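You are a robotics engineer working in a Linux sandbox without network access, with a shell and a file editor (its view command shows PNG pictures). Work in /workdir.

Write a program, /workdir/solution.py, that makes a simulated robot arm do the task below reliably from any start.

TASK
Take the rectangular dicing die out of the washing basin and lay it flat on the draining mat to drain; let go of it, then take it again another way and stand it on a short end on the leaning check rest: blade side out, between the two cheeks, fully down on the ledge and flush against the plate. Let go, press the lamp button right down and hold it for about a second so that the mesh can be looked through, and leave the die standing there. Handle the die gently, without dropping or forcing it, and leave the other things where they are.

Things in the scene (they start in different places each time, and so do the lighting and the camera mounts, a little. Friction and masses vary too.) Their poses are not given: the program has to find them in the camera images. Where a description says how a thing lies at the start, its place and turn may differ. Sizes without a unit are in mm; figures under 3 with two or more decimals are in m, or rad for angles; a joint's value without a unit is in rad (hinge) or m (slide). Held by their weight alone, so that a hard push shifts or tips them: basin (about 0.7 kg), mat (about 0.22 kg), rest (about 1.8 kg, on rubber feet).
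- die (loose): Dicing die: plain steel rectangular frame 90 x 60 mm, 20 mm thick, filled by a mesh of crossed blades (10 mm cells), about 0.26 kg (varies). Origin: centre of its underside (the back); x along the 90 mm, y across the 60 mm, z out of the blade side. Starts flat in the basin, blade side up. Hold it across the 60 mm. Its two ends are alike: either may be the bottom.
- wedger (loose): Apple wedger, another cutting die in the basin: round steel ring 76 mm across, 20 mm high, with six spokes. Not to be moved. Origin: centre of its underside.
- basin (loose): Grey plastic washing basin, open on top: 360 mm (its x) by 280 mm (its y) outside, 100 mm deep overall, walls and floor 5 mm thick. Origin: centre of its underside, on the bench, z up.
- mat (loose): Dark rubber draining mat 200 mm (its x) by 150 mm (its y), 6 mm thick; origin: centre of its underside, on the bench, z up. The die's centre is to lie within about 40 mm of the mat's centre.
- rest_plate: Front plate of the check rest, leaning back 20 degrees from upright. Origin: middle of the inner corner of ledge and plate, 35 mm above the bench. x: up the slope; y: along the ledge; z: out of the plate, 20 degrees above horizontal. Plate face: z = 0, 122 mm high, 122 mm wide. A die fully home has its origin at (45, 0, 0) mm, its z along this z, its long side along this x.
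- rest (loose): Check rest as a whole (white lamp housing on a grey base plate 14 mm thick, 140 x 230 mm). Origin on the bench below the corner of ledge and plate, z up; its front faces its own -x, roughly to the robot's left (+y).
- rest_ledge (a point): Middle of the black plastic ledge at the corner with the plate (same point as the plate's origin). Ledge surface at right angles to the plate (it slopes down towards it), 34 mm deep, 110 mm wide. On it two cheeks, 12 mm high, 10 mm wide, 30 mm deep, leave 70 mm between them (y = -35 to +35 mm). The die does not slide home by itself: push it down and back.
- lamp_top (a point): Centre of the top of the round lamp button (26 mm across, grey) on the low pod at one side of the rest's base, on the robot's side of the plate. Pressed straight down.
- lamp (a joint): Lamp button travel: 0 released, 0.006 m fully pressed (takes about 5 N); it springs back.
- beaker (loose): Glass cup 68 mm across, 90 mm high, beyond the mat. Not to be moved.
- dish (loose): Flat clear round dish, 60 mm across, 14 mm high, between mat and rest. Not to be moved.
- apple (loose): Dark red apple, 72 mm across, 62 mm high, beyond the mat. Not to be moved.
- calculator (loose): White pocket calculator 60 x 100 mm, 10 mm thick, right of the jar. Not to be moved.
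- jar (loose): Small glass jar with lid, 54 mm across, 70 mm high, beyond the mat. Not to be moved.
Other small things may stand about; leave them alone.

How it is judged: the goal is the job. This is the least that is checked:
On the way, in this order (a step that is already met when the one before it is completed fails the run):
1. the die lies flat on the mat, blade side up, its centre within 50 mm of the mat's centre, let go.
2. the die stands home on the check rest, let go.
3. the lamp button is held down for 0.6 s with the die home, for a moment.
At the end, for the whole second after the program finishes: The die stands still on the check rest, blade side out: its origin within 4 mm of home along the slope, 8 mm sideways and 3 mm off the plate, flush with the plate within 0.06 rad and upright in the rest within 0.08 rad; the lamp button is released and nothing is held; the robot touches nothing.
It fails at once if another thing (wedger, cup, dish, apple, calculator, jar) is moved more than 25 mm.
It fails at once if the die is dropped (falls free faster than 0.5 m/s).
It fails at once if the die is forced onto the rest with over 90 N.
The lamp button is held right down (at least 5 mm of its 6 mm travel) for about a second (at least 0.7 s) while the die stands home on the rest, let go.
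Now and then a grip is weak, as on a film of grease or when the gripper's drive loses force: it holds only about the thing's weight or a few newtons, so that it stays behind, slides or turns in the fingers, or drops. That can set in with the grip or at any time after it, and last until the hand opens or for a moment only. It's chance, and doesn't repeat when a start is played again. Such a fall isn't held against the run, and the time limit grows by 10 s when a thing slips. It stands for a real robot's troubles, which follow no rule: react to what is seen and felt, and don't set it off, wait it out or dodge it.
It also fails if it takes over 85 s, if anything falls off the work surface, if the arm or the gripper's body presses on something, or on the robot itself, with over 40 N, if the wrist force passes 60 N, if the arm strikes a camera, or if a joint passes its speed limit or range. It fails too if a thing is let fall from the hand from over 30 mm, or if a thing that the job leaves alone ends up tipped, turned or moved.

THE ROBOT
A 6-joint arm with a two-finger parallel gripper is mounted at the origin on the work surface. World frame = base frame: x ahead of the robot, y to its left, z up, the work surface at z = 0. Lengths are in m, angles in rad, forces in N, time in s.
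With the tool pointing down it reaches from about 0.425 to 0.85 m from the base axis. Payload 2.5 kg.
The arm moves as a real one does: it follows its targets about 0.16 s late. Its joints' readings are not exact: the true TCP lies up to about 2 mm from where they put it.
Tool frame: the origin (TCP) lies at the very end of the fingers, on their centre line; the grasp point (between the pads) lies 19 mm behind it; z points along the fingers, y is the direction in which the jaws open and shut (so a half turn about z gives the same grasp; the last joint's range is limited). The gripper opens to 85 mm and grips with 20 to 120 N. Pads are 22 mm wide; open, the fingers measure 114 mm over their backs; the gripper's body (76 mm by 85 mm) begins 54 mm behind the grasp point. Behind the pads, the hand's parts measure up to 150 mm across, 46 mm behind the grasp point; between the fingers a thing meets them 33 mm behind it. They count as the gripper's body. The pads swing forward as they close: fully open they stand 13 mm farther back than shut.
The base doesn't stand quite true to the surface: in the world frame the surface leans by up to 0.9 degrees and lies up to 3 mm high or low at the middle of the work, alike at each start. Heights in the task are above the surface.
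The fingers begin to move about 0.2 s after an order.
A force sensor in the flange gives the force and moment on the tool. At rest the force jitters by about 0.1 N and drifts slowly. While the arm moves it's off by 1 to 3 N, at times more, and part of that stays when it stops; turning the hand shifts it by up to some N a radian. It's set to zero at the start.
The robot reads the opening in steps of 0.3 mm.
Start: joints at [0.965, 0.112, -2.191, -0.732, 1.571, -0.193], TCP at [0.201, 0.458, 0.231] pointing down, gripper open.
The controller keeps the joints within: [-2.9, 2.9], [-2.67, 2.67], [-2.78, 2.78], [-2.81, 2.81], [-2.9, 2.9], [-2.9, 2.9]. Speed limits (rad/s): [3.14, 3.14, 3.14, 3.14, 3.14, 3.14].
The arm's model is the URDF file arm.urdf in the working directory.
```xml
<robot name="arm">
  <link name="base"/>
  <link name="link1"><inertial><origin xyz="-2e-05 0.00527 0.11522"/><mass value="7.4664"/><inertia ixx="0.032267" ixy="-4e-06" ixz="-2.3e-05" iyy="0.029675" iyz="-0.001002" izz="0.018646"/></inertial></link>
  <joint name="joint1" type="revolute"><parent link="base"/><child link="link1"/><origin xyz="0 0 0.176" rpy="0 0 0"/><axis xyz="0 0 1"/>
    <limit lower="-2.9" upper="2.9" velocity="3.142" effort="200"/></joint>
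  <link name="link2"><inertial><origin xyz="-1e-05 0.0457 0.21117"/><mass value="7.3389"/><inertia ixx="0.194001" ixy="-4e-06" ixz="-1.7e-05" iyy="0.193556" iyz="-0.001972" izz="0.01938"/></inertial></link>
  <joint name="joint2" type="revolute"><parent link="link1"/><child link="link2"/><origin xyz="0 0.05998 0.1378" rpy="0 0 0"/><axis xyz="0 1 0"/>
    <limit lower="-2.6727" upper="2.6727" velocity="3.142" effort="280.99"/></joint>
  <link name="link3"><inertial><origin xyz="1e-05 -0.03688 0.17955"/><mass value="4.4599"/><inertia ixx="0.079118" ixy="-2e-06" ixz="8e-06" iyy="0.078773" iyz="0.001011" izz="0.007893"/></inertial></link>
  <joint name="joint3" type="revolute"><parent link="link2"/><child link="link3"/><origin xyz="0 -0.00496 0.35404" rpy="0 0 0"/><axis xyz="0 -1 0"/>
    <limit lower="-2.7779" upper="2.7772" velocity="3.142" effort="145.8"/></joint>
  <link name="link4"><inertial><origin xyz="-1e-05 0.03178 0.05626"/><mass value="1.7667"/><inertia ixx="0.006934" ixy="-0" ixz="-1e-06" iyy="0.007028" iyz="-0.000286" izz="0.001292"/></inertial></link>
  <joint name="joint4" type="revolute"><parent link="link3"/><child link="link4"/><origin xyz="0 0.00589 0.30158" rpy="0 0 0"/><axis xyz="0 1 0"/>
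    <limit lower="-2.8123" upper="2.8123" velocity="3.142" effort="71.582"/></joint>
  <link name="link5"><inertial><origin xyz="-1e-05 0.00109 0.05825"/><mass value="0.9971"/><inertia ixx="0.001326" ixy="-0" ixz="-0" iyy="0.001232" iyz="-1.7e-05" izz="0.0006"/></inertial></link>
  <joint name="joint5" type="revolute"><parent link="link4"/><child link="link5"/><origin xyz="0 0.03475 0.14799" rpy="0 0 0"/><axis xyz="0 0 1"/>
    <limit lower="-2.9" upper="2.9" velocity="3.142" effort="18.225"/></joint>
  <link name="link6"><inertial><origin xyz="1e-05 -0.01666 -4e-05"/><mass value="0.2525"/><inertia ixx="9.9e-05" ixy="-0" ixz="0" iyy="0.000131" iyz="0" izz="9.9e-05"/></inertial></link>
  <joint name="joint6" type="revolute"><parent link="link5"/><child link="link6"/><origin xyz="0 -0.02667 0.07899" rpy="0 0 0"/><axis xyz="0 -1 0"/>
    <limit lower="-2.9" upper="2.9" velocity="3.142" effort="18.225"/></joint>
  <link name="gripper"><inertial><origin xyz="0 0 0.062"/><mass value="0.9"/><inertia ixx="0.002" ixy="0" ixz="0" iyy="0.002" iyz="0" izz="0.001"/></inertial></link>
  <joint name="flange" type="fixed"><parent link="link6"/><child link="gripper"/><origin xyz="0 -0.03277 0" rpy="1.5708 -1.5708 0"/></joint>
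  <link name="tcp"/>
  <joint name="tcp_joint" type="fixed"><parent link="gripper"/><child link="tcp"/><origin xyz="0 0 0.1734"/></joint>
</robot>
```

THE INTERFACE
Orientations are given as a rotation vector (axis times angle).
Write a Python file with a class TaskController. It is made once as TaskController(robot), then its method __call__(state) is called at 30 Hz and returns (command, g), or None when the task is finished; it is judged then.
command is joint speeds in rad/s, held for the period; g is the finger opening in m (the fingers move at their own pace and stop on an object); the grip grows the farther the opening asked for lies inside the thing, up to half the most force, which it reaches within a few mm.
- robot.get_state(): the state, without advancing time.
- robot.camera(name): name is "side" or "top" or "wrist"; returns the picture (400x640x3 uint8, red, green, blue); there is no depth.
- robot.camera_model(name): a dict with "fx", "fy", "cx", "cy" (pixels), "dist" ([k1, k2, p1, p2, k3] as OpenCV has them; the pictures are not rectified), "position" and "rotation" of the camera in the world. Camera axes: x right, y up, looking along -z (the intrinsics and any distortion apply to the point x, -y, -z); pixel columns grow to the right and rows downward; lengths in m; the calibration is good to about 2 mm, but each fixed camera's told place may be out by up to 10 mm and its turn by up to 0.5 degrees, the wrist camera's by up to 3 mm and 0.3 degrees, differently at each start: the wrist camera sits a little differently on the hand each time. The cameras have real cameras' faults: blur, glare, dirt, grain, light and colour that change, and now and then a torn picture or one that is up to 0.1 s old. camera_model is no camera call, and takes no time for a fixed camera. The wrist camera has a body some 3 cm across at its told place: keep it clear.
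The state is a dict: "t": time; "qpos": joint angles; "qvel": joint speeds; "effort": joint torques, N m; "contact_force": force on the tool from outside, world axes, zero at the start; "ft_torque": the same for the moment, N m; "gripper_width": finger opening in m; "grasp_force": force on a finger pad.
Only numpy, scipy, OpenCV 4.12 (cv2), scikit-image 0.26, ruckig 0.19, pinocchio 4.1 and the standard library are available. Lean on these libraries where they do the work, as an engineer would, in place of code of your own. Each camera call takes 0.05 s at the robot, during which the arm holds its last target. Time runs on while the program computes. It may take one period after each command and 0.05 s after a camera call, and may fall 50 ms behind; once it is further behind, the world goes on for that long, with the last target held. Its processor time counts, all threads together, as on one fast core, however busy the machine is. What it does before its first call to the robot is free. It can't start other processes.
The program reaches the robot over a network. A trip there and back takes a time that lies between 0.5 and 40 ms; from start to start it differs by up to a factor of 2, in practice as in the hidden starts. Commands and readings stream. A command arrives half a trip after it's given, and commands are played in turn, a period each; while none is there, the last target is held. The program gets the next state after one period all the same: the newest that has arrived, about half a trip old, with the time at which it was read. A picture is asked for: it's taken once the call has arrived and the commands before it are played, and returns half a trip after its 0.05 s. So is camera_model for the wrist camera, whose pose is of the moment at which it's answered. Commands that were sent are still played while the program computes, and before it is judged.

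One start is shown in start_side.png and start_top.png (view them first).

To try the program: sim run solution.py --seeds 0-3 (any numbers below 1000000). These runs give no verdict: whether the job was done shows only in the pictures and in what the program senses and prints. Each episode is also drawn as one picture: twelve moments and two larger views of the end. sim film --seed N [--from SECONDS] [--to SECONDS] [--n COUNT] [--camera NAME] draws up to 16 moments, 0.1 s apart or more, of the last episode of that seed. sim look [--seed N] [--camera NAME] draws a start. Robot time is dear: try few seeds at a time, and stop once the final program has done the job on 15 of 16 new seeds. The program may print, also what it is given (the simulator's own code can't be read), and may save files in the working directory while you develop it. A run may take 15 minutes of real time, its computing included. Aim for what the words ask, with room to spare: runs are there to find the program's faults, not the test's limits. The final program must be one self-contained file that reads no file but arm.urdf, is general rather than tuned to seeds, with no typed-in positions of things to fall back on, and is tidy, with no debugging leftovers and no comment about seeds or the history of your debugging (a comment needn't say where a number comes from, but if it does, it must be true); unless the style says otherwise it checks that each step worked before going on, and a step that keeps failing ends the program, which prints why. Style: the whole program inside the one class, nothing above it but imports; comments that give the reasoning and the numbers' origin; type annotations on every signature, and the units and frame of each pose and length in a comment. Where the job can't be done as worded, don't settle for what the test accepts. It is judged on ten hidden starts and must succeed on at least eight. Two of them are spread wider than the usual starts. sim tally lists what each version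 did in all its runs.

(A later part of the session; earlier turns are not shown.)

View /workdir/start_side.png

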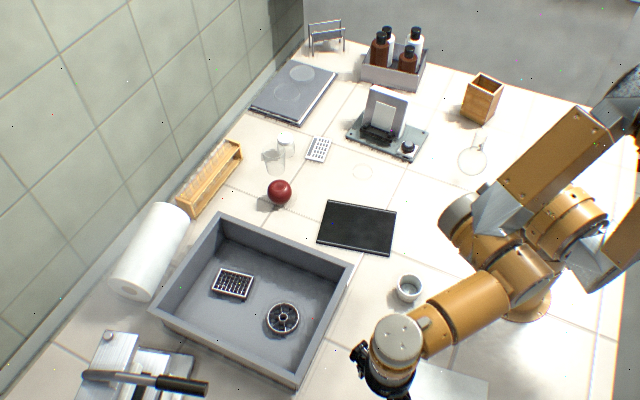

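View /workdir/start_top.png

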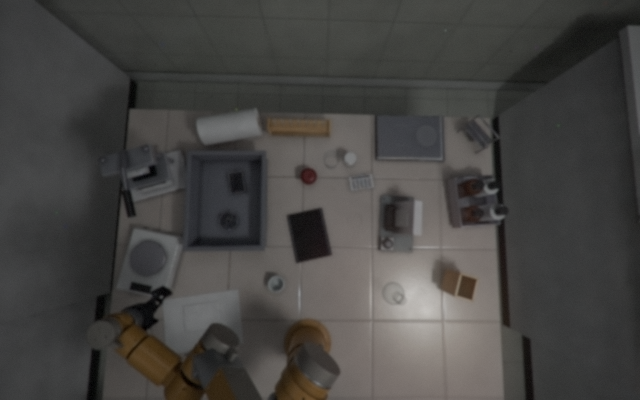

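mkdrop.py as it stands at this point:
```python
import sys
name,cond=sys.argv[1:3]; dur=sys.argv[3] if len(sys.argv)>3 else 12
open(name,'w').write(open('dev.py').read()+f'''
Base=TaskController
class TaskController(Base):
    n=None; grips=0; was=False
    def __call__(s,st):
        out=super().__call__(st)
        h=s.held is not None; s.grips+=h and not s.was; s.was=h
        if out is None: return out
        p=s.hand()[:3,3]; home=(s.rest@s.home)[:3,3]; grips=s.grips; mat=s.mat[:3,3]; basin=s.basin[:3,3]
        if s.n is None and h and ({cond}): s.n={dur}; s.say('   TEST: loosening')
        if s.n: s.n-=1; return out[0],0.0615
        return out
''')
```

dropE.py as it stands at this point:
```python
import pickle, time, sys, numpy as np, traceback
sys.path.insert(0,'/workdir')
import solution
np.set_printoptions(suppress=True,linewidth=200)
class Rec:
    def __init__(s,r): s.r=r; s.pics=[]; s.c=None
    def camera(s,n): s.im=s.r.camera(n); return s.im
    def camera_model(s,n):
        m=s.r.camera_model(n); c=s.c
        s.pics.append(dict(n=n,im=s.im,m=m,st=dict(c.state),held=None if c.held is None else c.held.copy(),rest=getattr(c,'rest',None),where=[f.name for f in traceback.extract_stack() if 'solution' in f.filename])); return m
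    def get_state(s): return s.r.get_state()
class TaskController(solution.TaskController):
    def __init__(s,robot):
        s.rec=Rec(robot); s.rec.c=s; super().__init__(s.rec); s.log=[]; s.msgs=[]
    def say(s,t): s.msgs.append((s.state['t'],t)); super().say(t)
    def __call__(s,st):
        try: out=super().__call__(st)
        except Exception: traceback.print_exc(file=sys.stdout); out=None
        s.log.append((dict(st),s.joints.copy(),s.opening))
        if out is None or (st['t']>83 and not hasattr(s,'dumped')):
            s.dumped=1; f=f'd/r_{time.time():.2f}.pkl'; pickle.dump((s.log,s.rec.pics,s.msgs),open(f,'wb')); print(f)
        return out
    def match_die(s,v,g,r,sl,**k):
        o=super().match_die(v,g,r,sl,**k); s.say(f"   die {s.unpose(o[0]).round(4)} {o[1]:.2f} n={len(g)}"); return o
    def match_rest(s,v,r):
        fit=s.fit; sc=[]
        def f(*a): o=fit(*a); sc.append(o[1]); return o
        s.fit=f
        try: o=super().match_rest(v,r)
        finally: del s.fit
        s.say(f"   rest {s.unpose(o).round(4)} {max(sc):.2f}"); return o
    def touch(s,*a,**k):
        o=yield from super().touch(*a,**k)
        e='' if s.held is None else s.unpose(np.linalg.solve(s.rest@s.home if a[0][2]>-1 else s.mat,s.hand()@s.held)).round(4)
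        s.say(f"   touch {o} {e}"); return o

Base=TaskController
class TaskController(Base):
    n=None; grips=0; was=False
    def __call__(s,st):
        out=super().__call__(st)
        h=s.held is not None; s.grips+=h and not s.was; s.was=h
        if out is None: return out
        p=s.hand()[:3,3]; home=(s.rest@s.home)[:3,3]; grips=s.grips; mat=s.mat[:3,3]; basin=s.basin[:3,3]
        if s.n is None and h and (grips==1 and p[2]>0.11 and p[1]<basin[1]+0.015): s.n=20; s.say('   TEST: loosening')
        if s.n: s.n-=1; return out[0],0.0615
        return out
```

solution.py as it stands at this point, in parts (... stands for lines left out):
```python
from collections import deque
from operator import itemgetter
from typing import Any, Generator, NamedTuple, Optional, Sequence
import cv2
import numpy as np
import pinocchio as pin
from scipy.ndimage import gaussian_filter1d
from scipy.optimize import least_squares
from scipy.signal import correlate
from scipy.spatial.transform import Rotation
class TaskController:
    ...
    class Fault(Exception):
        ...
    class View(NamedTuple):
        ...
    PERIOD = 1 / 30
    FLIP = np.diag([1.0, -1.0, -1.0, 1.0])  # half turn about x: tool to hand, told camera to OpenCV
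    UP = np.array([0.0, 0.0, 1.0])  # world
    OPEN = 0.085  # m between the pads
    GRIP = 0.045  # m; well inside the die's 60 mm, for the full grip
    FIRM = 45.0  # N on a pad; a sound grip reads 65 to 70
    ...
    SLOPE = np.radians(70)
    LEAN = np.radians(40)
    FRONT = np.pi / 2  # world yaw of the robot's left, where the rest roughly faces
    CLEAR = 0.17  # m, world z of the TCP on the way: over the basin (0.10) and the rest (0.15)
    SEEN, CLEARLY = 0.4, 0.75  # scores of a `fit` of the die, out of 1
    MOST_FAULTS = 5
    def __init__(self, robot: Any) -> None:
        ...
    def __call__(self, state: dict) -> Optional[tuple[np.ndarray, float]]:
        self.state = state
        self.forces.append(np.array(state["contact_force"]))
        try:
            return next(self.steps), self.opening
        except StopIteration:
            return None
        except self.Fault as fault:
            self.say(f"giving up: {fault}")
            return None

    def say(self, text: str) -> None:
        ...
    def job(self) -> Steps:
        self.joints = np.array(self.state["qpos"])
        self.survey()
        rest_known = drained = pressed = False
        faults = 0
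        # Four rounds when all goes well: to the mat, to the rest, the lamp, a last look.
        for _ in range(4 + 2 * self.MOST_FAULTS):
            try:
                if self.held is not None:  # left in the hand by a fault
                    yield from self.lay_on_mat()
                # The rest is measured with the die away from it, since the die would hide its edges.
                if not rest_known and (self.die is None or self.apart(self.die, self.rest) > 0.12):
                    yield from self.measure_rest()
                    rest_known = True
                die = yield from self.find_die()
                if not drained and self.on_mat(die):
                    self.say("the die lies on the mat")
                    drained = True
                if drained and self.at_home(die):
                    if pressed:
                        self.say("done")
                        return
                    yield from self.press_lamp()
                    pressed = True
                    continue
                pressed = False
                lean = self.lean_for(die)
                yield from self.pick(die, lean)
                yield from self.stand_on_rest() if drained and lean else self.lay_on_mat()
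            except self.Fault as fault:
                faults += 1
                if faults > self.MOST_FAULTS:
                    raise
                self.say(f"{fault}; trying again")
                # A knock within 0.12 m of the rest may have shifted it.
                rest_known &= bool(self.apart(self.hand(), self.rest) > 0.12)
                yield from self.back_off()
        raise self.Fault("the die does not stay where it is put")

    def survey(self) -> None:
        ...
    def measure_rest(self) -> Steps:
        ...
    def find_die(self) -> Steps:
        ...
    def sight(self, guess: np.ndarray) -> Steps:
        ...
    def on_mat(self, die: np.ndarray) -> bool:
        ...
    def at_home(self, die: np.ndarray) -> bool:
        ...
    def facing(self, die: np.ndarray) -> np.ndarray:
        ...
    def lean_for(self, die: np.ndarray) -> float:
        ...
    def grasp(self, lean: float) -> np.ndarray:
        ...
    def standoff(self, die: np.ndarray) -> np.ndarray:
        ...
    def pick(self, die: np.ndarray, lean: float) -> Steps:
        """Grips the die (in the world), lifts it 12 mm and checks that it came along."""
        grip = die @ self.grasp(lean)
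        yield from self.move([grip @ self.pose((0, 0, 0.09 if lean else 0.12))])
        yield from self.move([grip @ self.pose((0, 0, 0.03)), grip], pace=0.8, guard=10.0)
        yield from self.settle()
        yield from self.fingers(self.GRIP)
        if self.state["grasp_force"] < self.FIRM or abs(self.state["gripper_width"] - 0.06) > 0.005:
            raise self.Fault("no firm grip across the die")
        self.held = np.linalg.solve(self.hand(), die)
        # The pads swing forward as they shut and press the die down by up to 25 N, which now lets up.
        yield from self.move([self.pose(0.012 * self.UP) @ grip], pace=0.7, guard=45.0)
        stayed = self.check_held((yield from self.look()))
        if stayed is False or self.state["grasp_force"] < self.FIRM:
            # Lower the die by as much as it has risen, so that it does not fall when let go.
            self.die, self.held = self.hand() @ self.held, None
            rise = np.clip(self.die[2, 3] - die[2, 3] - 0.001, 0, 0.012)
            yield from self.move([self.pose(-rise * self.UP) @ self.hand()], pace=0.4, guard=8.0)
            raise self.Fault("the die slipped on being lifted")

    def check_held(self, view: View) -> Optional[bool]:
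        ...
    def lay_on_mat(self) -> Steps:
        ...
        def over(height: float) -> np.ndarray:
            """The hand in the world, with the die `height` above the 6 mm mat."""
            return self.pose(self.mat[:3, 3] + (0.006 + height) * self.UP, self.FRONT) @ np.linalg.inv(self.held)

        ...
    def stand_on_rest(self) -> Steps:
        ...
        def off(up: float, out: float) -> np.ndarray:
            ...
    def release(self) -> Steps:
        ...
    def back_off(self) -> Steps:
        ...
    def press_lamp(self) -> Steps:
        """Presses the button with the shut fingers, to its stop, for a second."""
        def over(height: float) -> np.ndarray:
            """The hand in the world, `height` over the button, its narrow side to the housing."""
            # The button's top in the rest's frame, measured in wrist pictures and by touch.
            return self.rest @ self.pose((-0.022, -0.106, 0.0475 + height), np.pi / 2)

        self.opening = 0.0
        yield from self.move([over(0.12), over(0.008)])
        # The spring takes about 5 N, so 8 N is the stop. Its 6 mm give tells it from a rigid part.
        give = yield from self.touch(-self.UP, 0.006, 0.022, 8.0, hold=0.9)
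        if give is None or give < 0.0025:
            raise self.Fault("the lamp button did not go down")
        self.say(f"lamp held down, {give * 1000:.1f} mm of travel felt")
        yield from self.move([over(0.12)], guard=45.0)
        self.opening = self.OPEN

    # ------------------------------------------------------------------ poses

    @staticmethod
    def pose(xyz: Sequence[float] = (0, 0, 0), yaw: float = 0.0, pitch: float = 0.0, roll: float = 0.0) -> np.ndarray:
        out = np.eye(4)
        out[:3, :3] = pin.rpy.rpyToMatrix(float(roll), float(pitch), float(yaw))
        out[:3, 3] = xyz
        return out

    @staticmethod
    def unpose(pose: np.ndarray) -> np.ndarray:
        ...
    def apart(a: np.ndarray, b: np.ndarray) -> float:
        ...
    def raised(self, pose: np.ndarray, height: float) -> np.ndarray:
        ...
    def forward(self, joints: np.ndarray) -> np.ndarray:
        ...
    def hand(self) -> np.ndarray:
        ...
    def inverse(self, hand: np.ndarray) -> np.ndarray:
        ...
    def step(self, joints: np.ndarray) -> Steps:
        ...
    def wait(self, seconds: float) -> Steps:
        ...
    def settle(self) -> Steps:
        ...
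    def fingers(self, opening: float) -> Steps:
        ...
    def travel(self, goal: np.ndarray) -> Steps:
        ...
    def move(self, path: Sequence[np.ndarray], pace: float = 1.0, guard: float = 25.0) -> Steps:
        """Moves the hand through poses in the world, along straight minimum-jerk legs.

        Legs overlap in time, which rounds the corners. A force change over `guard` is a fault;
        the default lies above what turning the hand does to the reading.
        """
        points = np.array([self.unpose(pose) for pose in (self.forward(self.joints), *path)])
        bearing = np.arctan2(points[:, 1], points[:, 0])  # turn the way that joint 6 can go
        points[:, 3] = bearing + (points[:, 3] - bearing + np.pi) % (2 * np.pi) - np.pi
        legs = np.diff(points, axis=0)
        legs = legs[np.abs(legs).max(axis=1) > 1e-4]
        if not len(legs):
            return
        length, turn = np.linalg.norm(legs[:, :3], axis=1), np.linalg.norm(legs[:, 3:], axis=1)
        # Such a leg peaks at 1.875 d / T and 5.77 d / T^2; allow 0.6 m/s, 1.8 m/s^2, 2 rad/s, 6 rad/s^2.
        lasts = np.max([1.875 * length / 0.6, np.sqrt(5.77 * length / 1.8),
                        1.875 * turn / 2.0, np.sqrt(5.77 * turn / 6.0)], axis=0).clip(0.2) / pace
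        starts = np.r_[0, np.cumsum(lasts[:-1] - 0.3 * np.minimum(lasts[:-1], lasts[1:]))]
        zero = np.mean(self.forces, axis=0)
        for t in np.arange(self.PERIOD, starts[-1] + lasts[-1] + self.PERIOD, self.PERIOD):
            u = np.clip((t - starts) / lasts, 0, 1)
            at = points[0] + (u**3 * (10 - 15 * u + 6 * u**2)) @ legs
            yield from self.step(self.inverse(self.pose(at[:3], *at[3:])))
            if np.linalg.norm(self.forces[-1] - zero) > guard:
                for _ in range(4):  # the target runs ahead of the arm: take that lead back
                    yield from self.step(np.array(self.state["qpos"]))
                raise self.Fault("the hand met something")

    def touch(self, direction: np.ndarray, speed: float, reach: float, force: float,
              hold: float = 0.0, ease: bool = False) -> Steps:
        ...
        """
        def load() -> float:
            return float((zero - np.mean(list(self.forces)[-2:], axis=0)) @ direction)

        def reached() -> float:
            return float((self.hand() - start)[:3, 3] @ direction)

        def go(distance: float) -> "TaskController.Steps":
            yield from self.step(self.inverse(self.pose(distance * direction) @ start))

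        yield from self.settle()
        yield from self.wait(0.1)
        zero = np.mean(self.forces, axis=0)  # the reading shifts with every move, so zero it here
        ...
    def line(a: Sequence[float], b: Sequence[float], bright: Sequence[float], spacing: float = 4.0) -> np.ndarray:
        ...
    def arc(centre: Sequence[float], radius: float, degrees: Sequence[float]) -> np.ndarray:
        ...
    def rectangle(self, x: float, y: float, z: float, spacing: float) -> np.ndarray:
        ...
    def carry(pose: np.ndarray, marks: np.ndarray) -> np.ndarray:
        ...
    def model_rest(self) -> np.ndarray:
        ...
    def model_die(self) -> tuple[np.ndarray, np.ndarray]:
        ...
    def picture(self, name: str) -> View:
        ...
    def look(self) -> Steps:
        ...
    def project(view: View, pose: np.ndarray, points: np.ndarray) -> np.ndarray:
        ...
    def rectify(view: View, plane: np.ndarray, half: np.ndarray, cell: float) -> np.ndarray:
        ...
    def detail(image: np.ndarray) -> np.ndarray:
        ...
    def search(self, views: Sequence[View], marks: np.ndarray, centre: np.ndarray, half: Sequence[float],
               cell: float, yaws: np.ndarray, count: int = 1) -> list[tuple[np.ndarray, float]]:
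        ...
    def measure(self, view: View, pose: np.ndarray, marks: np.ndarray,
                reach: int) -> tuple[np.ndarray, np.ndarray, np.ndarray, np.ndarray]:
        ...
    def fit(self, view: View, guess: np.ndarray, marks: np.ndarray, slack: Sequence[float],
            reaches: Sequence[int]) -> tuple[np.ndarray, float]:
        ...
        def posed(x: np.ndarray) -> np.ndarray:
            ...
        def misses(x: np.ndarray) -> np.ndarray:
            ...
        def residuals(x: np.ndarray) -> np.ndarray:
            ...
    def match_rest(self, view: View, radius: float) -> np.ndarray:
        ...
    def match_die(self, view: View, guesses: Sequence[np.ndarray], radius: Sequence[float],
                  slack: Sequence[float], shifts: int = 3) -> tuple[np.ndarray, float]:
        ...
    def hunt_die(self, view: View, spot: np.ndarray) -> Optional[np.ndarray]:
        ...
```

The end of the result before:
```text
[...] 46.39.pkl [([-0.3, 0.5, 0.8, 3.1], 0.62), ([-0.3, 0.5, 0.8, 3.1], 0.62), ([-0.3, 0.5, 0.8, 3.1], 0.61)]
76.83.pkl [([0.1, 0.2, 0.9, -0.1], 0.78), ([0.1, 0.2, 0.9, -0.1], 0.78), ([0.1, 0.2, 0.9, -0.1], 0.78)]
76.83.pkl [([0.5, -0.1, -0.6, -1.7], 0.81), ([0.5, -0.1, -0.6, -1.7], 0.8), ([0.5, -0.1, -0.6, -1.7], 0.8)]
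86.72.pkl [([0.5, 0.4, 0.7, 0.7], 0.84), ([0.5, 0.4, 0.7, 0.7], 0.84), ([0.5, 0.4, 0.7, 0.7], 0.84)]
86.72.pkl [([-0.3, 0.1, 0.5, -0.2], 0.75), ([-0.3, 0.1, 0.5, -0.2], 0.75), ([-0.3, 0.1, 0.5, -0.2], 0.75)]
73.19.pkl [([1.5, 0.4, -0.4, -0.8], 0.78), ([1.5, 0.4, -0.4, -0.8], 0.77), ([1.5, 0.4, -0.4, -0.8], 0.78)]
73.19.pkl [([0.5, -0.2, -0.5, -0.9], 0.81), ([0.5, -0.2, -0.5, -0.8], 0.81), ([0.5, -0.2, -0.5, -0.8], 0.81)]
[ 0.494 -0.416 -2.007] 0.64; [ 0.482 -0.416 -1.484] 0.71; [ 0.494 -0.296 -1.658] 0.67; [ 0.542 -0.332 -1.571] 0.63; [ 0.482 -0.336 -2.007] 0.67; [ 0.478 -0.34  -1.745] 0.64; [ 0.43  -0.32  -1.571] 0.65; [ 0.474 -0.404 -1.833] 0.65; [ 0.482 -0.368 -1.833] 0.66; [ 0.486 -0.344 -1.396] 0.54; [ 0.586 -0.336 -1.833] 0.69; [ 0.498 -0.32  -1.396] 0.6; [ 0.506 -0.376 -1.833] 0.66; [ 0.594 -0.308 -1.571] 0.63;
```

```bash
cd /workdir; python3 - <<'E'
s=open('solution.py').read()
def rep(a,b):
    global s
    assert s.count(a)==1,(s.count(a),a)
    s=s.replace(a,b)
rep("""            except self.Fault as fault:
                self.say(str(fault))
                yield from self.fingers(self.OPEN)
""","""            except self.Fault as fault:  # the next round starts from wherever this leaves things
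                self.say(str(fault))
""")
rep("""                    yield from self.lay_on_mat()
                # The rest""","""                    yield from self.lay_on_mat()
                self.opening = self.OPEN
                # The rest""")
rep("""guard=45.0)
        self.opening = self.OPEN
""","""guard=45.0)  # N; the press lets up on the way
""")
rep("""            return self.pose(self.mat[:3, 3] + (0.006 + height) * self.UP, self.FRONT) @ np.linalg.inv(self.held)
""","""            # A die that has turned in the fingers is levelled only as far as the hand may lean:
            # beyond that its body would meet the mat, or its camera the basin.
            lean = self.unpose(np.linalg.inv(self.held))[4]
            tilt = np.clip(lean, -0.85, 0.25) - lean
            place = self.mat[:3, 3] + (0.006 + height + 0.045 * abs(np.sin(tilt))) * self.UP
            return self.pose(place, self.FRONT, tilt) @ np.linalg.inv(self.held)
""")
open('solution.py','w').write(s)
E
sed -n 1,375p solution.py; awk 'length>120' solution.py
```

```text
from collections import deque
from operator import itemgetter
from typing import Any, Generator, NamedTuple, Optional, Sequence

import cv2
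import numpy as np
import pinocchio as pin
from scipy.ndimage import gaussian_filter1d
from scipy.optimize import least_squares
from scipy.signal import correlate
from scipy.spatial.transform import Rotation


class TaskController:
    """Drains the dicing die on the mat, stands it on the check rest and presses the lamp.

    The fixed cameras give rough places, the wrist camera exact ones, and the force sensor
    ends every contact. Each round of `job` starts by looking at the die and acts on where
    it is, so a slip just costs another round.

    Units: m, rad, N, s, unless a comment says mm or px. A pose is a 4 x 4 matrix, in the
    world frame unless a comment names another. The frames:
      hand   origin at the TCP, z from the fingertips to the wrist, x to the camera's side,
             y along the jaws' travel. All angles zero means pointing straight down.
      die    as in the task; of its two like ends, +x is the one on the camera's side.
      basin, mat, rest, plate   as in the task.
    """

    Steps = Generator[np.ndarray, None, Any]  # an action: yields joint speeds, one set a period

    class Fault(Exception):
        """A step that did not work."""

    class View(NamedTuple):
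        grey: np.ndarray  # undistorted log brightness, so that contrast is free of exposure
        lens: np.ndarray  # 3 x 3 camera matrix, px
        pose: np.ndarray  # camera (OpenCV's axes) in the world
        free: np.ndarray  # 1 where the hand does not hide the scene

    PERIOD = 1 / 30
    FLIP = np.diag([1.0, -1.0, -1.0, 1.0])  # half turn about x: tool to hand, told camera to OpenCV
    UP = np.array([0.0, 0.0, 1.0])  # world
    OPEN = 0.085  # m between the pads
    GRIP = 0.045  # m; well inside the die's 60 mm, for the full grip
    FIRM = 45.0  # N on a pad; a sound grip reads 65 to 70
    # From lying to standing the die turns by 70 degrees. The second grip shares that out: the
    # hand leans 40 one way on the mat and 30 the other way at the rest, so the wrist stays high.
    SLOPE = np.radians(70)
    LEAN = np.radians(40)
    FRONT = np.pi / 2  # world yaw of the robot's left, where the rest roughly faces
    CLEAR = 0.17  # m, world z of the TCP on the way: over the basin (0.10) and the rest (0.15)
    SEEN, CLEARLY = 0.4, 0.75  # scores of a `fit` of the die, out of 1
    MOST_FAULTS = 5

    def __init__(self, robot: Any) -> None:
        cv2.setNumThreads(1)
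        self.robot = robot
        self.model = pin.buildModelFromUrdf("arm.urdf")
        self.data = self.model.createData()
        self.tcp = self.model.getFrameId("tcp")
        self.limits = np.array([2.9, 2.67, 2.78, 2.81, 2.9, 2.9]) - 0.01  # the controller's, less a margin

        self.plate = self.pose((0, 0, 0.035), pitch=-self.SLOPE)  # plate in the rest's frame
        self.home = self.plate @ self.pose((0.045, 0, 0), np.pi)  # die in the rest's frame, +x end down
        self.basin_marks = self.rectangle(180, 140, 100, 30)
        self.mat_marks = self.rectangle(100, 75, 6, 12)
        self.rest_marks = self.model_rest()
        self.die_marks, self.die_template = self.model_die()

        self.state: dict = {}
        self.forces: deque = deque(maxlen=6)  # the latest wrist forces, world axes
        self.joints = np.zeros(6)  # the arm's target
        self.opening = self.OPEN
        self.basin = self.mat = self.rest = np.eye(4)  # in the world, once `survey` has run
        self.die: Optional[np.ndarray] = None  # in the world, where it was last known to be
        self.held: Optional[np.ndarray] = None  # die in the hand's frame, while it is gripped
        self.steps = self.job()

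    def __call__(self, state: dict) -> Optional[tuple[np.ndarray, float]]:
        self.state = state
        self.forces.append(np.array(state["contact_force"]))
        try:
            return next(self.steps), self.opening
        except StopIteration:
            return None
        except self.Fault as fault:
            self.say(f"giving up: {fault}")
            return None

    def say(self, text: str) -> None:
        print(f"[{self.state['t']:4.1f} s] {text}")

    # ------------------------------------------------------------------ the job

    def job(self) -> Steps:
        self.joints = np.array(self.state["qpos"])
        self.survey()
        rest_known = drained = pressed = False
        faults = 0
        # Four rounds when all goes well: to the mat, to the rest, the lamp, a last look.
        for _ in range(4 + 2 * self.MOST_FAULTS):
            try:
                if self.held is not None:  # left in the hand by a fault
                    yield from self.lay_on_mat()
                self.opening = self.OPEN
                # The rest is measured with the die away from it, since the die would hide its edges.
                if not rest_known and (self.die is None or self.apart(self.die, self.rest) > 0.12):
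                    yield from self.measure_rest()
                    rest_known = True
                die = yield from self.find_die()
                if not drained and self.on_mat(die):
                    self.say("the die lies on the mat")
                    drained = True
                if drained and self.at_home(die):
                    if pressed:
                        self.say("done")
                        return
                    yield from self.press_lamp()
                    pressed = True
                    continue
                pressed = False
                lean = self.lean_for(die)
                yield from self.pick(die, lean)
                yield from self.stand_on_rest() if drained and lean else self.lay_on_mat()
            except self.Fault as fault:
                faults += 1
                if faults > self.MOST_FAULTS:
                    raise
                self.say(f"{fault}; trying again")
                # A knock within 0.12 m of the rest may have shifted it.
                rest_known &= bool(self.apart(self.hand(), self.rest) > 0.12)
                yield from self.back_off()
        raise self.Fault("the die does not stay where it is put")

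    def survey(self) -> None:
        """Places basin, mat and rest to about 20 mm, with the fixed cameras."""
        centre, half = np.array([0.55, 0.0]), (0.25, 0.6)  # world x, y: the bench within reach
        turns = np.radians(np.arange(-45, 46, 5))
        for _ in range(3):
            views = [self.picture("top"), self.picture("side")]
            [(self.basin, a)] = self.search(views, self.basin_marks, centre, half, 0.006, turns)
            [(self.mat, b)] = self.search(views, self.mat_marks, centre, half, 0.005, turns)
            [(self.rest, c)] = self.search(views, self.rest_marks[::2], centre, half, 0.004, turns - self.FRONT)
            if min(a, b, c) > 0.4:
                return
        raise self.Fault("the fixed cameras do not show basin, mat and rest")

    def measure_rest(self) -> Steps:
        """Finds the rest from well above, then measures it from where the seated die is checked.

        The errors of the camera's mount and of the joints' readings are then alike for die and
        rest, and cancel. Two looks running must agree.
        """
        for higher, radius in ((0.04, 0.05), (0.0, 0.012), (0.01, 0.02), (0.0, 0.012)):
            yield from self.travel(self.pose(higher * self.UP) @ self.standoff(self.rest @ self.home))
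            before, self.rest = self.rest, self.match_rest((yield from self.look()), radius)
            change = self.unpose(np.linalg.solve(before, self.rest))
            if not higher and np.linalg.norm(change[:3]) < 0.003 and abs(change[3]) < 0.015:
                return
        raise self.Fault("the looks at the rest disagree")

    def find_die(self) -> Steps:
        """Returns the die's pose in the world, with the hand at its standoff."""
        places = [self.basin, self.mat, self.rest]
        if self.die is not None:
            # Let go or lost over the ledge, it is most likely on the rest.
            home = self.rest @ self.home
            guess = home if self.apart(self.die, home) < 0.05 else self.die
            if guess is home or guess[2, 3] < 0.025:
                die = yield from self.sight(guess)
                if die is not None:
                    return die
            places.insert(0, self.die)
        # From straight above first; a die that leans on something shows its mesh only from aside.
        for index, lean in ((0, -0.2), (0, 0.4), (0, -0.75), (1, -0.2), (2, -0.2), (-1, -0.2)):
            spot = np.r_[places[index][:2, 3], 0.02]  # world, at the height of a lying die's mesh
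            yield from self.travel(self.pose(spot, self.FRONT, lean) @ self.pose((0, 0, 0.22)))
            guess = self.hunt_die((yield from self.look()), spot)
            die = None if guess is None else (yield from self.sight(guess))
            if die is not None:
                return die
        raise self.Fault("the die is not to be seen")

    def sight(self, guess: np.ndarray) -> Steps:
        """Measures the die from close by. `guess` and the result (None if unseen): die in the world."""
        for _ in range(2):
            yield from self.travel(self.standoff(guess))
            view = yield from self.look()
            guesses = [guess @ self.pose(yaw=a, pitch=b) for a in (0, -0.1, 0.1) for b in (0, -0.2, 0.2)]
            slack = (0.01, 0.01, 0.01, 0.05, 0.04, 0.02)
            die, score = self.match_die(view, guesses, (0.025, 0.025), slack)
            home = self.rest @ self.home
            if self.apart(die, home) < 0.03:
                # The ledge can shade the lowest blades, and then a pose one cell higher fits as
                # well. Nothing would hold the die there, so home wins if it is nearly as good.
                seated, rival = self.match_die(view, [home], (0.006, 0.006), slack, shifts=0)
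                if rival > score - 0.15 and np.linalg.norm((seated - home)[:3, 3]) < 0.007:
                    die, score = seated, rival
            if score < self.SEEN:
                return None
            self.die = die = self.facing(die)
            # Look again if this calls for a different grip.
            if np.linalg.norm(self.standoff(die) - self.standoff(guess)) < 0.35:
                break
            guess = die
        return die

    def on_mat(self, die: np.ndarray) -> bool:
        """Whether the die (in the world) lies flat, within the task's 40 mm of the mat's centre."""
        return bool(self.apart(die, self.mat) < 0.04 and die[2, 2] > np.cos(0.1))

    def at_home(self, die: np.ndarray) -> bool:
        """Whether the die (in the world) is home, to tighter limits than the task's."""
        down, aside, out, turn, tilt, _ = self.unpose(np.linalg.solve(self.rest @ self.home, die))
        if np.linalg.norm([down, aside, out]) > 0.03:
            return False
        self.say(f"die from home: {-down * 1000:.1f} mm up, {aside * 1000:.1f} aside, {out * 1000:.1f} out, "
                 f"turned {turn:.3f}, tilted {tilt:.3f}")
        # A free die leans with its top on the plate, so tilt (over its 45 mm half length) and
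        # distance tell of the same gap; their mean is the steadier. A flush die reads about -1 mm.
        gap = (out - 0.045 * tilt) / 2
        return bool(abs(down) < 0.003 and abs(aside) < 0.0065 and gap < 0.001 and abs(turn) < 0.05 and abs(tilt) < 0.08)

    def facing(self, die: np.ndarray) -> np.ndarray:
        """The same die (in the world), its +x end chosen: the lower, or else the one joint 6 reaches."""
        x, y, _, yaw, pitch, _ = self.unpose(die)
        # Aiming 0.6 rad left of the arm's bearing serves the mat too, and keeps that joint within 2.5 rad.
        wrong = pitch < 0 if abs(pitch) > 0.4 else np.cos(yaw - np.arctan2(y, x) - 0.6) < -0.1
        return die @ self.pose(yaw=np.pi) if wrong else die

    def lean_for(self, die: np.ndarray) -> float:
        """How the hand leans on the die (in the world): aslant if it stands, or lies ready on the mat."""
        yaw, pitch = self.unpose(die)[3:5]
        return self.LEAN if pitch > 0.5 or (self.on_mat(die) and abs(yaw - self.FRONT) < 0.4) else 0.0

    def grasp(self, lean: float) -> np.ndarray:
        """The hand in the die's frame, leaning towards the die's -x end.

        The lower corner of the 22 mm wide pads stays 4 mm above the die's back, and the part of
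        them that grips lies over its centre. At 60 mm the tips stand 5.5 mm short of the TCP.
        """
        tips = (0.006 * np.sin(lean), 0, 0.004 + 0.011 * np.sin(lean))
        return self.pose(tips, pitch=-lean) @ self.pose((0, 0, -0.0055))

    def standoff(self, die: np.ndarray) -> np.ndarray:
        """The hand drawn back from its grip on the die (both in the world), with the die in full view."""
        lean = self.lean_for(die)
        if self.unpose(die)[4] > 0.9:
            # Seen square on, a standing die's blades drown in their own reflections; from above they stand out.
            lean += 0.45
        hand = die @ self.grasp(lean) @ self.pose((0, 0, 0.09 if lean else 0.12))
        # A look needn't be square to the die: keep joint 6 within about 2.7 rad.
        x, y, z, yaw, pitch, roll = self.unpose(hand)
        return self.pose((x, y, z), min(yaw, np.arctan2(y, x) + 2.55), pitch, roll)

    def pick(self, die: np.ndarray, lean: float) -> Steps:
        """Grips the die (in the world), lifts it 12 mm and checks that it came along."""
        grip = die @ self.grasp(lean)
        yield from self.move([grip @ self.pose((0, 0, 0.09 if lean else 0.12))])
        yield from self.move([grip @ self.pose((0, 0, 0.03)), grip], pace=0.8, guard=10.0)
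        yield from self.settle()
        yield from self.fingers(self.GRIP)
        if self.state["grasp_force"] < self.FIRM or abs(self.state["gripper_width"] - 0.06) > 0.005:
            raise self.Fault("no firm grip across the die")
        self.held = np.linalg.solve(self.hand(), die)
        # The pads swing forward as they shut and press the die down by up to 25 N, which now lets up.
        yield from self.move([self.pose(0.012 * self.UP) @ grip], pace=0.7, guard=45.0)
        stayed = self.check_held((yield from self.look()))
        if stayed is False or self.state["grasp_force"] < self.FIRM:
            # Lower the die by as much as it has risen, so that it does not fall when let go.
            self.die, self.held = self.hand() @ self.held, None
            rise = np.clip(self.die[2, 3] - die[2, 3] - 0.001, 0, 0.012)
            yield from self.move([self.pose(-rise * self.UP) @ self.hand()], pace=0.4, guard=8.0)
            raise self.Fault("the die slipped on being lifted")

    def check_held(self, view: View) -> Optional[bool]:
        """Measures where the die is in the hand; returns whether it has stayed put, None if that is unclear."""
        before = self.hand() @ self.held
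        # The pads leave it free only to slide along them and to turn about the jaws' axis.
        pivot = self.pose((0, 0, 0.012))  # die's frame: middle of the gripped patch
        guesses = [before @ self.pose((0, 0, -sunk)) @ pivot @ self.pose(pitch=turn) @ np.linalg.inv(pivot)
                   for sunk in (0, 0.008) for turn in sorted(np.arange(-0.9, 1, 0.15), key=abs)]
        die, score = self.match_die(view, guesses, (0.03, 0.003), (0.01, 0.005, 0.01, 0.01, 0.05, 0.01))
        upright = self.unpose(before)[4] > 0.9
        if score > (self.CLEARLY if upright else self.SEEN):
            self.held = np.linalg.solve(self.hand(), die)
            change = self.unpose(np.linalg.solve(before, die))
            return bool(np.linalg.norm(change[[0, 2]]) < 0.006 and abs(change[4]) < 0.1)
        # An upright die's mesh may be too faint to trust a search. Just ask whether the blades show
        # where they were better than they do half a cell further on.
        there, *beside = (self.fit(view, before @ self.pose((x, 0, 0)), self.die_marks, (0.001,) * 6, (2, 1))[1]
                          for x in (0, -0.005, 0.005))
        return True if there > max(beside) + 0.15 else None

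    def lay_on_mat(self) -> Steps:
        """Lays the die in the middle of the mat, one end towards the rest, ready for the second grip."""
        def over(height: float) -> np.ndarray:
            """The hand in the world, with the die `height` above the 6 mm mat."""
            # A die that has turned in the fingers is levelled only as far as the hand may lean:
            # beyond that its body would meet the mat, or its camera the basin.
            lean = self.unpose(np.linalg.inv(self.held))[4]
            tilt = np.clip(lean, -0.85, 0.25) - lean
            place = self.mat[:3, 3] + (0.006 + height + 0.045 * abs(np.sin(tilt))) * self.UP
            return self.pose(place, self.FRONT, tilt) @ np.linalg.inv(self.held)

        yield from self.move([self.raised(self.hand(), 0.13), over(0.12)], pace=0.75)  # over the basin's rim
        view = yield from self.look()
        if self.check_held(view) is False:
            self.say("the die has shifted in the fingers; allowing for it")
        yaws = self.unpose(self.mat)[3] + np.radians(np.arange(-8, 9, 2))
        [(mat, _)] = self.search([view], self.mat_marks, self.mat[:2, 3], (0.04, 0.04), 0.002, yaws)
        mat, score = self.fit(view, mat, self.mat_marks, (0.01, 0.01, 0.003, 0.05, 0.001, 0.001), (6, 3, 2))
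        if score > 0:  # the die hides up to a third of the outline; the rough place will do otherwise
            self.mat = mat
        yield from self.move([over(0.01)], pace=0.75, guard=10.0)
        if (yield from self.touch(-self.UP, 0.006, 0.025, 3.5)) is None:
            raise self.Fault("the mat was not felt")
        yield from self.release()

    def stand_on_rest(self) -> Steps:
        """Lowers the die between the cheeks onto the ledge, then slides it back to the plate."""
        def off(up: float, out: float) -> np.ndarray:
            """The hand in the world, with the die this far from home along the plate's x and z."""
            # Its top leans out a little: the foot then meets the plate first, and the top follows by itself.
            return self.rest @ self.home @ self.pose((-up, 0, out), pitch=0.015) @ np.linalg.inv(self.held)

        # The die's foot comes in well above the 12 mm cheeks.
        yield from self.move([self.raised(self.hand(), 0.08), off(0.034, 0.04), off(0.024, 0.011)], pace=0.75)
        if not self.check_held((yield from self.look())):
            raise self.Fault("the die has shifted in the fingers")  # it is gripped afresh on the mat
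        yield from self.move([off(0.022, 0.006), off(0.0075, 0.006)], pace=0.6, guard=6.0)
        slope, _, normal = (self.rest @ self.plate)[:3, :3].T  # the plate's axes in the world
        # About 10 N from the front shifts the rest, so each push is light, and the ledge is
        # unloaded before the second, lest its friction add to it.
        ledge = yield from self.touch(-slope, 0.004, 0.018, 3.5, ease=True)
        plate = yield from self.touch(-normal, 0.003, 0.012, 3.0)
        if ledge is None or plate is None:
            self.check_held((yield from self.look()))
            if np.linalg.norm((self.hand() @ self.held - self.rest @ self.home)[:3, 3]) > 0.01:
                raise self.Fault("ledge and plate were not felt")
        yield from self.release()

    def release(self) -> Steps:
        """Lets go of the die where it is and draws the hand back along the fingers."""
        self.die, self.held = self.hand() @ self.held, None
        yield from self.back_off()

    def back_off(self) -> Steps:
        """Frees the hand and draws it back; a die still gripped comes along."""
        if self.held is None:
            yield from self.fingers(self.OPEN)
        hand = self.forward(self.joints)
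        if hand[2, 3] < 0.14:  # world z; anything higher is clear already
            try:
                yield from self.move([hand @ self.pose((0, 0, 0.09))], pace=0.8, guard=np.inf)
            except self.Fault as fault:  # the next round starts from wherever this leaves things
                self.say(str(fault))

    def press_lamp(self) -> Steps:
        """Presses the button with the shut fingers, to its stop, for a second."""
        def over(height: float) -> np.ndarray:
            """The hand in the world, `height` over the button, its narrow side to the housing."""
            # The button's top in the rest's frame, measured in wrist pictures and by touch.
            return self.rest @ self.pose((-0.022, -0.106, 0.0475 + height), np.pi / 2)

        self.opening = 0.0
        yield from self.move([over(0.12), over(0.008)])
        # The spring takes about 5 N, so 8 N is the stop. Its 6 mm give tells it from a rigid part.
        give = yield from self.touch(-self.UP, 0.006, 0.022, 8.0, hold=0.9)
        if give is None or give < 0.0025:
            raise self.Fault("the lamp button did not go down")
        self.say(f"lamp held down, {give * 1000:.1f} mm of travel felt")
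        yield from self.move([over(0.12)], guard=45.0)  # N; the press lets up on the way

    # ------------------------------------------------------------------ poses
```

```bash
cd /workdir; python3 - <<'E'
s=open('solution.py').read()
def rep(a,b):
    global s
    assert s.count(a)==1,(s.count(a),a)
    s=s.replace(a,b)
i=s.index("        if ledge is None or plate is None:"); j=s.index("        yield from self.release()",i)
s=s[:i]+'''        if ledge is None or plate is None:
            # The push went well past home, so the die stands on the rest and slid in the fingers.
            # Letting go is safer than carrying it off; the next look decides whether it is home.
            self.say("the grip gave way while seating the die")
'''+s[j:]
rep("""        die, score = self.match_die(view, guesses, (0.03, 0.003), (0.01, 0.005, 0.01, 0.01, 0.05, 0.01))
        upright = self.unpose(before)[4] > 0.9
""","""        slack = (0.01, 0.005, 0.01, 0.01, 0.05, 0.01)
        die, score = self.match_die(view, guesses, (0.03, 0.003), slack)
        upright = self.unpose(before)[4] > 0.9  # rad of pitch
        if not upright:
            # Glare on an end row makes the next cell fit as well, but a level die doesn't slide lengthwise.
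            unmoved, rival = self.fit(view, before, self.die_marks, slack, (3, 2, 2))
            if rival > score - 0.1:
                die, score = unmoved, rival
""")
rep("""        return bool(abs(down) < 0.003 and abs(aside) < 0.0065 and gap < 0.001 and abs(turn) < 0.05 and abs(tilt) < 0.08)
""","""        placed = -0.0025 < down < 0.004 and abs(aside) < 0.0065 and gap < 0.001
        return bool(placed and abs(turn) < 0.05 and abs(tilt) < 0.055)
""")
rep("to tighter limits than the task's.","within the task's limits with a margin.")
rep("""        down, aside, out, turn, tilt, _ = self""","""        # The die in the frame of its home pose: m and rad.
        down, aside, out, turn, tilt, _ = self""")
rep("""        if not len(legs):""","""        if len(legs) == 0:""")
rep("""        \"\"\"Moves the hand through poses in the world, along straight minimum-jerk legs.

        Legs overlap in time, which rounds the corners. A force change over `guard` is a fault;
        the default lies above what turning the hand does to the reading.""","""        \"\"\"Moves the hand through poses in the world, along straight minimum-jerk legs.

        `pace` scales the speed. Legs overlap in time, which rounds the corners. A force change
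        over `guard` (N) is a fault; the default lies above what turning the hand does to the reading.""")
rep("""            yield from self.travel(self.pose(spot, self.FRONT, lean) @""","""            # From 0.22 m along the fingers the picture spans the whole basin.
            yield from self.travel(self.pose(spot, self.FRONT, lean) @""")
rep("""        for higher, radius in ((0.04""","""        # Each look: m above the standoff, and m of search radius.
        for higher, radius in ((0.04""")
rep("""            if guess is home or guess[2, 3] < 0.025:
""","""            if guess is home or guess[2, 3] < 0.025:  # world z: too low to have fallen far
""")
rep("""        hand = die @ self.grasp(lean) @ self.pose((0, 0, 0.09 if lean else 0.12))
""","""        hand = die @ self.grasp(lean) @ self.pose((0, 0, 0.09 if lean else 0.12))  # 0.12 m clears the basin's rim
""")
rep("""    def pose(xyz: Sequence[float] = (0, 0, 0), yaw: float = 0.0, pitch: float = 0.0, roll: float = 0.0) -> np.ndarray:
""","""    def pose(xyz: Sequence[float] = (0, 0, 0), yaw: float = 0.0, pitch: float = 0.0, roll: float = 0.0) -> np.ndarray:
        \"\"\"A shift in the parent frame, then turns about z, the new y and the newest x.\"\"\"
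""")
rep("""        def go(distance""","""        def go(distance""")
open('solution.py','w').write(s)
E
awk 'length>120' solution.py; grep -n lambda solution.py; python3 mkdrop.py dropE.py "grips==1 and p[2]>0.11 and p[1]<basin[1]+0.01" 20; sim run dropE.py --seeds 30,31; sim run solution.py --seeds 100-103
```

```text
seed 30: ran (91.67 s, 6.57 s of it while the program computed)
  peaks (forces smoothed over 0.04 s; joint_speed as a share of its limit): {'wrist_N': 21.97, 'joint_speed': 0.68}
  printed:
    [ 3.4 s]    rest [ 0.4815 -0.3462 -0.0004 -1.8709 -0.0115 -0.0071] 0.75
    [ 4.5 s]    rest [ 0.4814 -0.3454 -0.0005 -1.8731 -0.0048 -0.0101] 0.78
    [ 7.1 s]    die [ 0.4775  0.2819 -0.0003  2.5573 -0.0066 -0.0004] 1.00 n=36
    [ 9.3 s]    die [ 0.4791  0.2829  0.0009  2.5589 -0.0061  0.0072] 1.00 n=9
    [12.2 s]    die [ 0.4791  0.283   0.0126  2.5583 -0.0004  0.0132] 0.82 n=26
    [13.4 s]    TEST: loosening
    [14.4 s] the die slipped out of the fingers; trying again
    [16.8 s]    die [ 0.5176 -0.0403  0.0315  3.1133 -0.2268  0.0816] -0.01 n=36
    [16.8 s]    die [ 0.5504 -0.0515  0.0212  1.5437 -0.1509 -0.6945] -0.07 n=350
    [16.8 s]    die [ 0.4171 -0.1231  0.0505  1.5455  0.5471 -0.0097] -0.02 n=342
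    [16.8 s]    die [ 0.4424 -0.0479  0.0079  1.5514  0.1454  0.1377] 0.01 n=345
    [19.5 s]    die [ 0.4113 -0.039  -0.004   1.5075  0.0691  0.0385] -0.03 n=36
    [19.5 s]    die [ 0.5094 -0.3479 -0.0066  1.2772  0.9274  0.0051] -0.19 n=221
    [19.5 s]    die [ 0.5075 -0.0123  0.034   3.0396 -0.0949  0.1332] 0.00 n=328
    [19.5 s]    die [ 0.3889 -0.2766  0.013   1.3081  0.1283 -0.0006] -0.20 n=233
    [22.3 s]    die [ 0.4639 -0.0596 -0.0017  0.0002 -0.0156 -0.0219] 0.10 n=36
    [22.3 s]    die [ 0.4431 -0.1151  0.0071  0.0347  0.0714 -0.1373] 0.34 n=330
    [22.3 s]    die [ 0.5243 -0.0577  0.0179  3.0088  0.1012  0.2677] 0.01 n=308
    [22.3 s]    die [ 0.444  -0.0758  0.033   3.106   0.05    0.1898] 0.10 n=305
    [25.8 s]    die [ 0.4504  0.2412 -0.0013  1.484   0.0028  0.0067] 1.00 n=36
    [27.6 s]    die [ 0.4508  0.2411 -0.0003  1.4867 -0.0014 -0.012 ] 1.00 n=9
    [28.6 s] the hand met something; trying again
    [30.7 s]    die [ 0.4487  0.241  -0.0003  1.4848  0.0032 -0.0189] 0.99 n=9
    [33.7 s]    die [ 0.4535  0.2518  0.0112  1.5019 -0.0383 -0.0126] -0.13 n=26
    [36.3 s]    die [ 0.4747 -0.1035  0.1261  1.5751 -0.0314 -0.0013] 0.00 n=26
    [39.9 s]    touch 0.0001256311590315251 [ 0.0003 -0.0003  0.0051  1.6329 -0.0054 -0.0016]
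    [42.7 s]    die [ 0.4814 -0.0904  0.0058  1.5712  0.0479 -0.0006] 0.84 n=9
    [42.7 s] the die lies on the mat
    [45.6 s]    die [ 0.4788 -0.0775  0.013   1.5716  0.0253  0.0041] 0.08 n=26
    [48.5 s]    die [ 0.4772 -0.3648  0.1085  1.2909  1.1595  0.0177] 0.01 n=26
    [48.5 s] the die has shifted in the fingers; trying again
    [51.7 s]    die [ 0.4791 -0.0995  0.1178  1.5698 -0.0403  0.0004] -0.11 n=26
    [54.0 s]    touch 0.00025020547607973453 [ 0.      0.0006  0.0126  1.6225 -0.0013  0.    ]
    [57.2 s]    rest [ 0.4816 -0.3459 -0.0003 -1.8711 -0.0101 -0.0077] 0.77
    [58.2 s]    rest [ 0.4812 -0.3453 -0.0006 -1.876  -0.0044 -0.0119] 0.71
    [60.4 s]    die [ 0.4804 -0.078   0.0023  1.5616  0.0243  0.0282] 0.76 n=9
    [63.3 s]    die [ 0.4776 -0.0782  0.0142  1.5728  0.0416  0.0305] 0.09 n=26
    [66.3 s]    die [ 0.4835 -0.3631  0.1013  1.3249  1.1884 -0.1156] 0.05 n=26
    [66.3 s] the die has shifted in the fingers; trying again
    [69.5 s]    die [ 0.4814 -0.0805  0.1188  1.5814 -0.0273 -0.    ] -0.02 n=26
    [72.3 s]    touch 0.00027166857745644646 [-0.0001  0.0004  0.009   1.6514 -0.0012  0.0008]
    [75.6 s]    rest [ 0.4816 -0.346  -0.0005 -1.8714 -0.0098 -0.0076] 0.75
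    [76.7 s]    rest [ 0.4813 -0.3455 -0.0005 -1.8706 -0.0064 -0.0086] 0.66
    [78.8 s]    die [ 0.4795 -0.0803  0.006   1.5795  0.0664  0.0203] 0.71 n=9
    [81.8 s]    die [ 0.4798 -0.0938  0.0034  1.5795 -0.3201  0.0219] -0.10 n=26
    [82.3 s] the hand met something; trying again
    d/r_1799221364.39.pkl
    [84.3 s]    die [ 0.4782 -0.0811  0.0027  1.5915  0.0596  0.0575] 0.73 n=9
    [87.2 s]    die [ 0.4762 -0.1094  0.0092  1.5954  0.0238  0.0633] -0.05 n=26
    [90.2 s]    die [ 0.4743 -0.3766  0.0946  1.2682  0.9692  0.0025] -0.04 n=26
    [90.2 s] giving up: the die has shifted in the fingers
    d/r_1799221413.83.pkl
seed 31: ran (62.5 s, 4.99 s of it while the program computed)
  peaks (forces smoothed over 0.04 s; joint_speed as a share of its limit): {'wrist_N': 20.84, 'joint_speed': 0.62}
  printed:
    [ 3.6 s]    rest [ 0.5116 -0.3918  0.0024 -1.4254  0.0007  0.0024] 0.63
    [ 4.7 s]    rest [ 0.5112 -0.3912  0.0018 -1.426   0.0016  0.0008] 0.62
    [ 7.4 s]    die [ 0.6071  0.2569  0.0012  2.6362  0.0326 -0.0009] 1.00 n=36
    [ 9.3 s]    die [ 0.6032  0.2595  0.0015  2.6386  0.007  -0.0001] 1.00 n=9
    [12.2 s]    die [ 0.6033  0.2625  0.0135  2.6345 -0.0004  0.0014] 0.74 n=26
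    [13.1 s]    TEST: loosening
    [14.1 s] the die slipped out of the fingers; trying again
    [16.5 s]    die [ 0.563   0.1558  0.0055  3.0909 -0.0028  0.0121] -0.13 n=36
    [16.5 s]    die [ 0.3982  0.0338 -0.0037  1.5897 -0.028   0.0113] -0.34 n=340
    [16.5 s]    die [ 0.5195  0.0407  0.0276  0.0227  0.0457 -0.4352] -0.28 n=354
    [16.5 s]    die [0.188  0.0853 0.0587 0.5078 0.5131 0.2194] 0.00 n=308
    [19.1 s]    die [ 0.4124  0.0439 -0.0037 -0.0625  0.1492 -0.0401] -0.28 n=36
    [19.1 s]    die [ 0.4181  0.0525  0.0131 -0.0315  0.0939 -0.0619] -0.29 n=315
    [19.1 s]    die [ 0.5188  0.0871  0.0248  0.0219  0.0003 -0.4211] -0.24 n=328
    [19.1 s]    die [0.3215 0.1785 0.0161 1.2099 0.0575 0.5456] -0.11 n=304
    [22.1 s]    die [ 0.3983 -0.0675  0.0191  1.5829 -0.0501 -0.0027] -0.30 n=36
    [22.1 s]    die [ 0.5873  0.2276  0.0602  1.5616 -0.5932 -0.0159] 0.00 n=245
    [22.1 s]    die [ 0.4243  0.0391  0.0152  0.0173 -0.0027 -0.3936] -0.32 n=306
    [22.1 s]    die [ 0.7025  0.2326  0.0427 -0.0276  0.0273  0.4125] 0.00 n=238
    [24.9 s]    die [ 0.603   0.2369  0.0031  2.1239  0.014  -0.0074] 0.99 n=36
    [26.5 s]    die [ 0.6012  0.2383  0.0019  2.1272  0.0085 -0.004 ] 1.00 n=9
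    [29.4 s]    die [ 0.6026  0.2405  0.0139  2.1305  0.0024 -0.0056] 0.65 n=26
    [31.9 s]    die [ 0.4753 -0.0101  0.1266  1.5699  0.0019  0.0023] 0.66 n=26
    [34.8 s]    touch 0.0003974856589764042 [-0.     -0.0003  0.008   1.5527 -0.0011 -0.0005]
    [37.6 s]    die [ 0.4679 -0.0114  0.0041  1.5645  0.0084 -0.0023] 1.00 n=9
    [37.6 s] the die lies on the mat
    [40.5 s]    die [ 0.4706 -0.0106  0.0179  1.5593  0.0349  0.0013] 0.59 n=26
    [43.4 s]    die [ 0.5138 -0.4048  0.1056  1.7039  1.2079 -0.04  ] 0.75 n=26
    [47.1 s]    touch 4.7768821671873886e-05 [-0.0008 -0.0001  0.006  -0.0002  0.0143  0.0002]
    [49.7 s]    touch 0.0001706220385676374 [-0.0018 -0.0004  0.0008 -0.0001  0.0138 -0.0014]
    [52.3 s]    die [ 0.5141 -0.4082  0.077   1.721   1.2259  0.0046] 1.00 n=9
    [52.3 s]    die [ 0.5141 -0.4082  0.077   1.721   1.2259  0.0046] 1.00 n=1
    [52.3 s] die from home: -1.4 mm up, -0.5 aside, -2.3 out, turned 0.003, tilted 0.006
    [58.1 s]    touch 0.006144771420392187 
    [58.1 s] lamp held down, 6.1 mm of travel felt
    [61.1 s]    die [ 0.514  -0.408   0.0768  1.7238  1.2311  0.0084] 0.99 n=9
    [61.1 s]    die [ 0.514  -0.408   0.0768  1.7238  1.2311  0.0084] 0.99 n=1
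    [61.1 s] die from home: -1.6 mm up, -0.4 aside, -2.2 out, turned 0.003, tilted 0.011
    [61.1 s] done
    d/r_1799221256.61.pkl
seed 30 drawn, picture: /workdir/pics/film_41_30.png
seed 31 drawn, picture: /workdir/pics/film_41_31.png
2 run
seed 100: ran (44.48 s, 1.23 s of it while the program computed)
  peaks (forces smoothed over 0.04 s; joint_speed as a share of its limit): {'wrist_N': 20.05, 'joint_speed': 0.74}
  printed:
    [20.4 s] the die lies on the mat
    [34.3 s] die from home: -0.6 mm up, -0.7 aside, -1.5 out, turned -0.000, tilted 0.012
    [40.3 s] lamp held down, 6.0 mm of travel felt
    [43.1 s] die from home: -0.8 mm up, -0.7 aside, -1.2 out, turned -0.000, tilted 0.018
    [43.1 s] done
seed 101: ran (45.29 s, 1.16 s of it while the program computed)
  peaks (forces smoothed over 0.04 s; joint_speed as a share of its limit): {'wrist_N': 18.31, 'joint_speed': 0.66}
  printed:
    [21.7 s] the die lies on the mat
    [35.2 s] die from home: -0.7 mm up, -0.4 aside, -1.9 out, turned -0.002, tilted -0.005
    [41.0 s] lamp held down, 6.1 mm of travel felt
    [43.9 s] die from home: -0.2 mm up, -0.2 aside, -1.2 out, turned -0.001, tilted 0.001
    [43.9 s] done
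seed 102: ran (45.64 s, 1.18 s of it while the program computed)
  peaks (forces smoothed over 0.04 s; joint_speed as a share of its limit): {'wrist_N': 20.53, 'joint_speed': 0.64}
  printed:
    [21.3 s] the die lies on the mat
    [36.0 s] die from home: -0.8 mm up, -0.3 aside, -2.1 out, turned -0.005, tilted -0.005
    [41.2 s] lamp held down, 6.1 mm of travel felt
    [44.3 s] die from home: -0.9 mm up, -0.1 aside, -1.8 out, turned -0.005, tilted -0.006
    [44.3 s] done
seed 103: ran (45.2 s, 1.1 s of it while the program computed)
  peaks (forces smoothed over 0.04 s; joint_speed as a share of its limit): {'wrist_N': 19.8, 'joint_speed': 0.65}
  printed:
    [21.3 s] the die lies on the mat
    [35.4 s] die from home: -0.8 mm up, -0.7 aside, -1.8 out, turned 0.010, tilted 0.011
    [40.9 s] lamp held down, 6.2 mm of travel felt
    [43.8 s] die from home: -1.3 mm up, -0.4 aside, -1.7 out, turned 0.011, tilted 0.007
    [43.8 s] done
seed 100 drawn, picture: /workdir/pics/film_45_100.png
seed 101 drawn, picture: /workdir/pics/film_45_101.png
seed 102 drawn, picture: /workdir/pics/film_45_102.png
seed 103 drawn, picture: /workdir/pics/film_45_103.png
4 run
```

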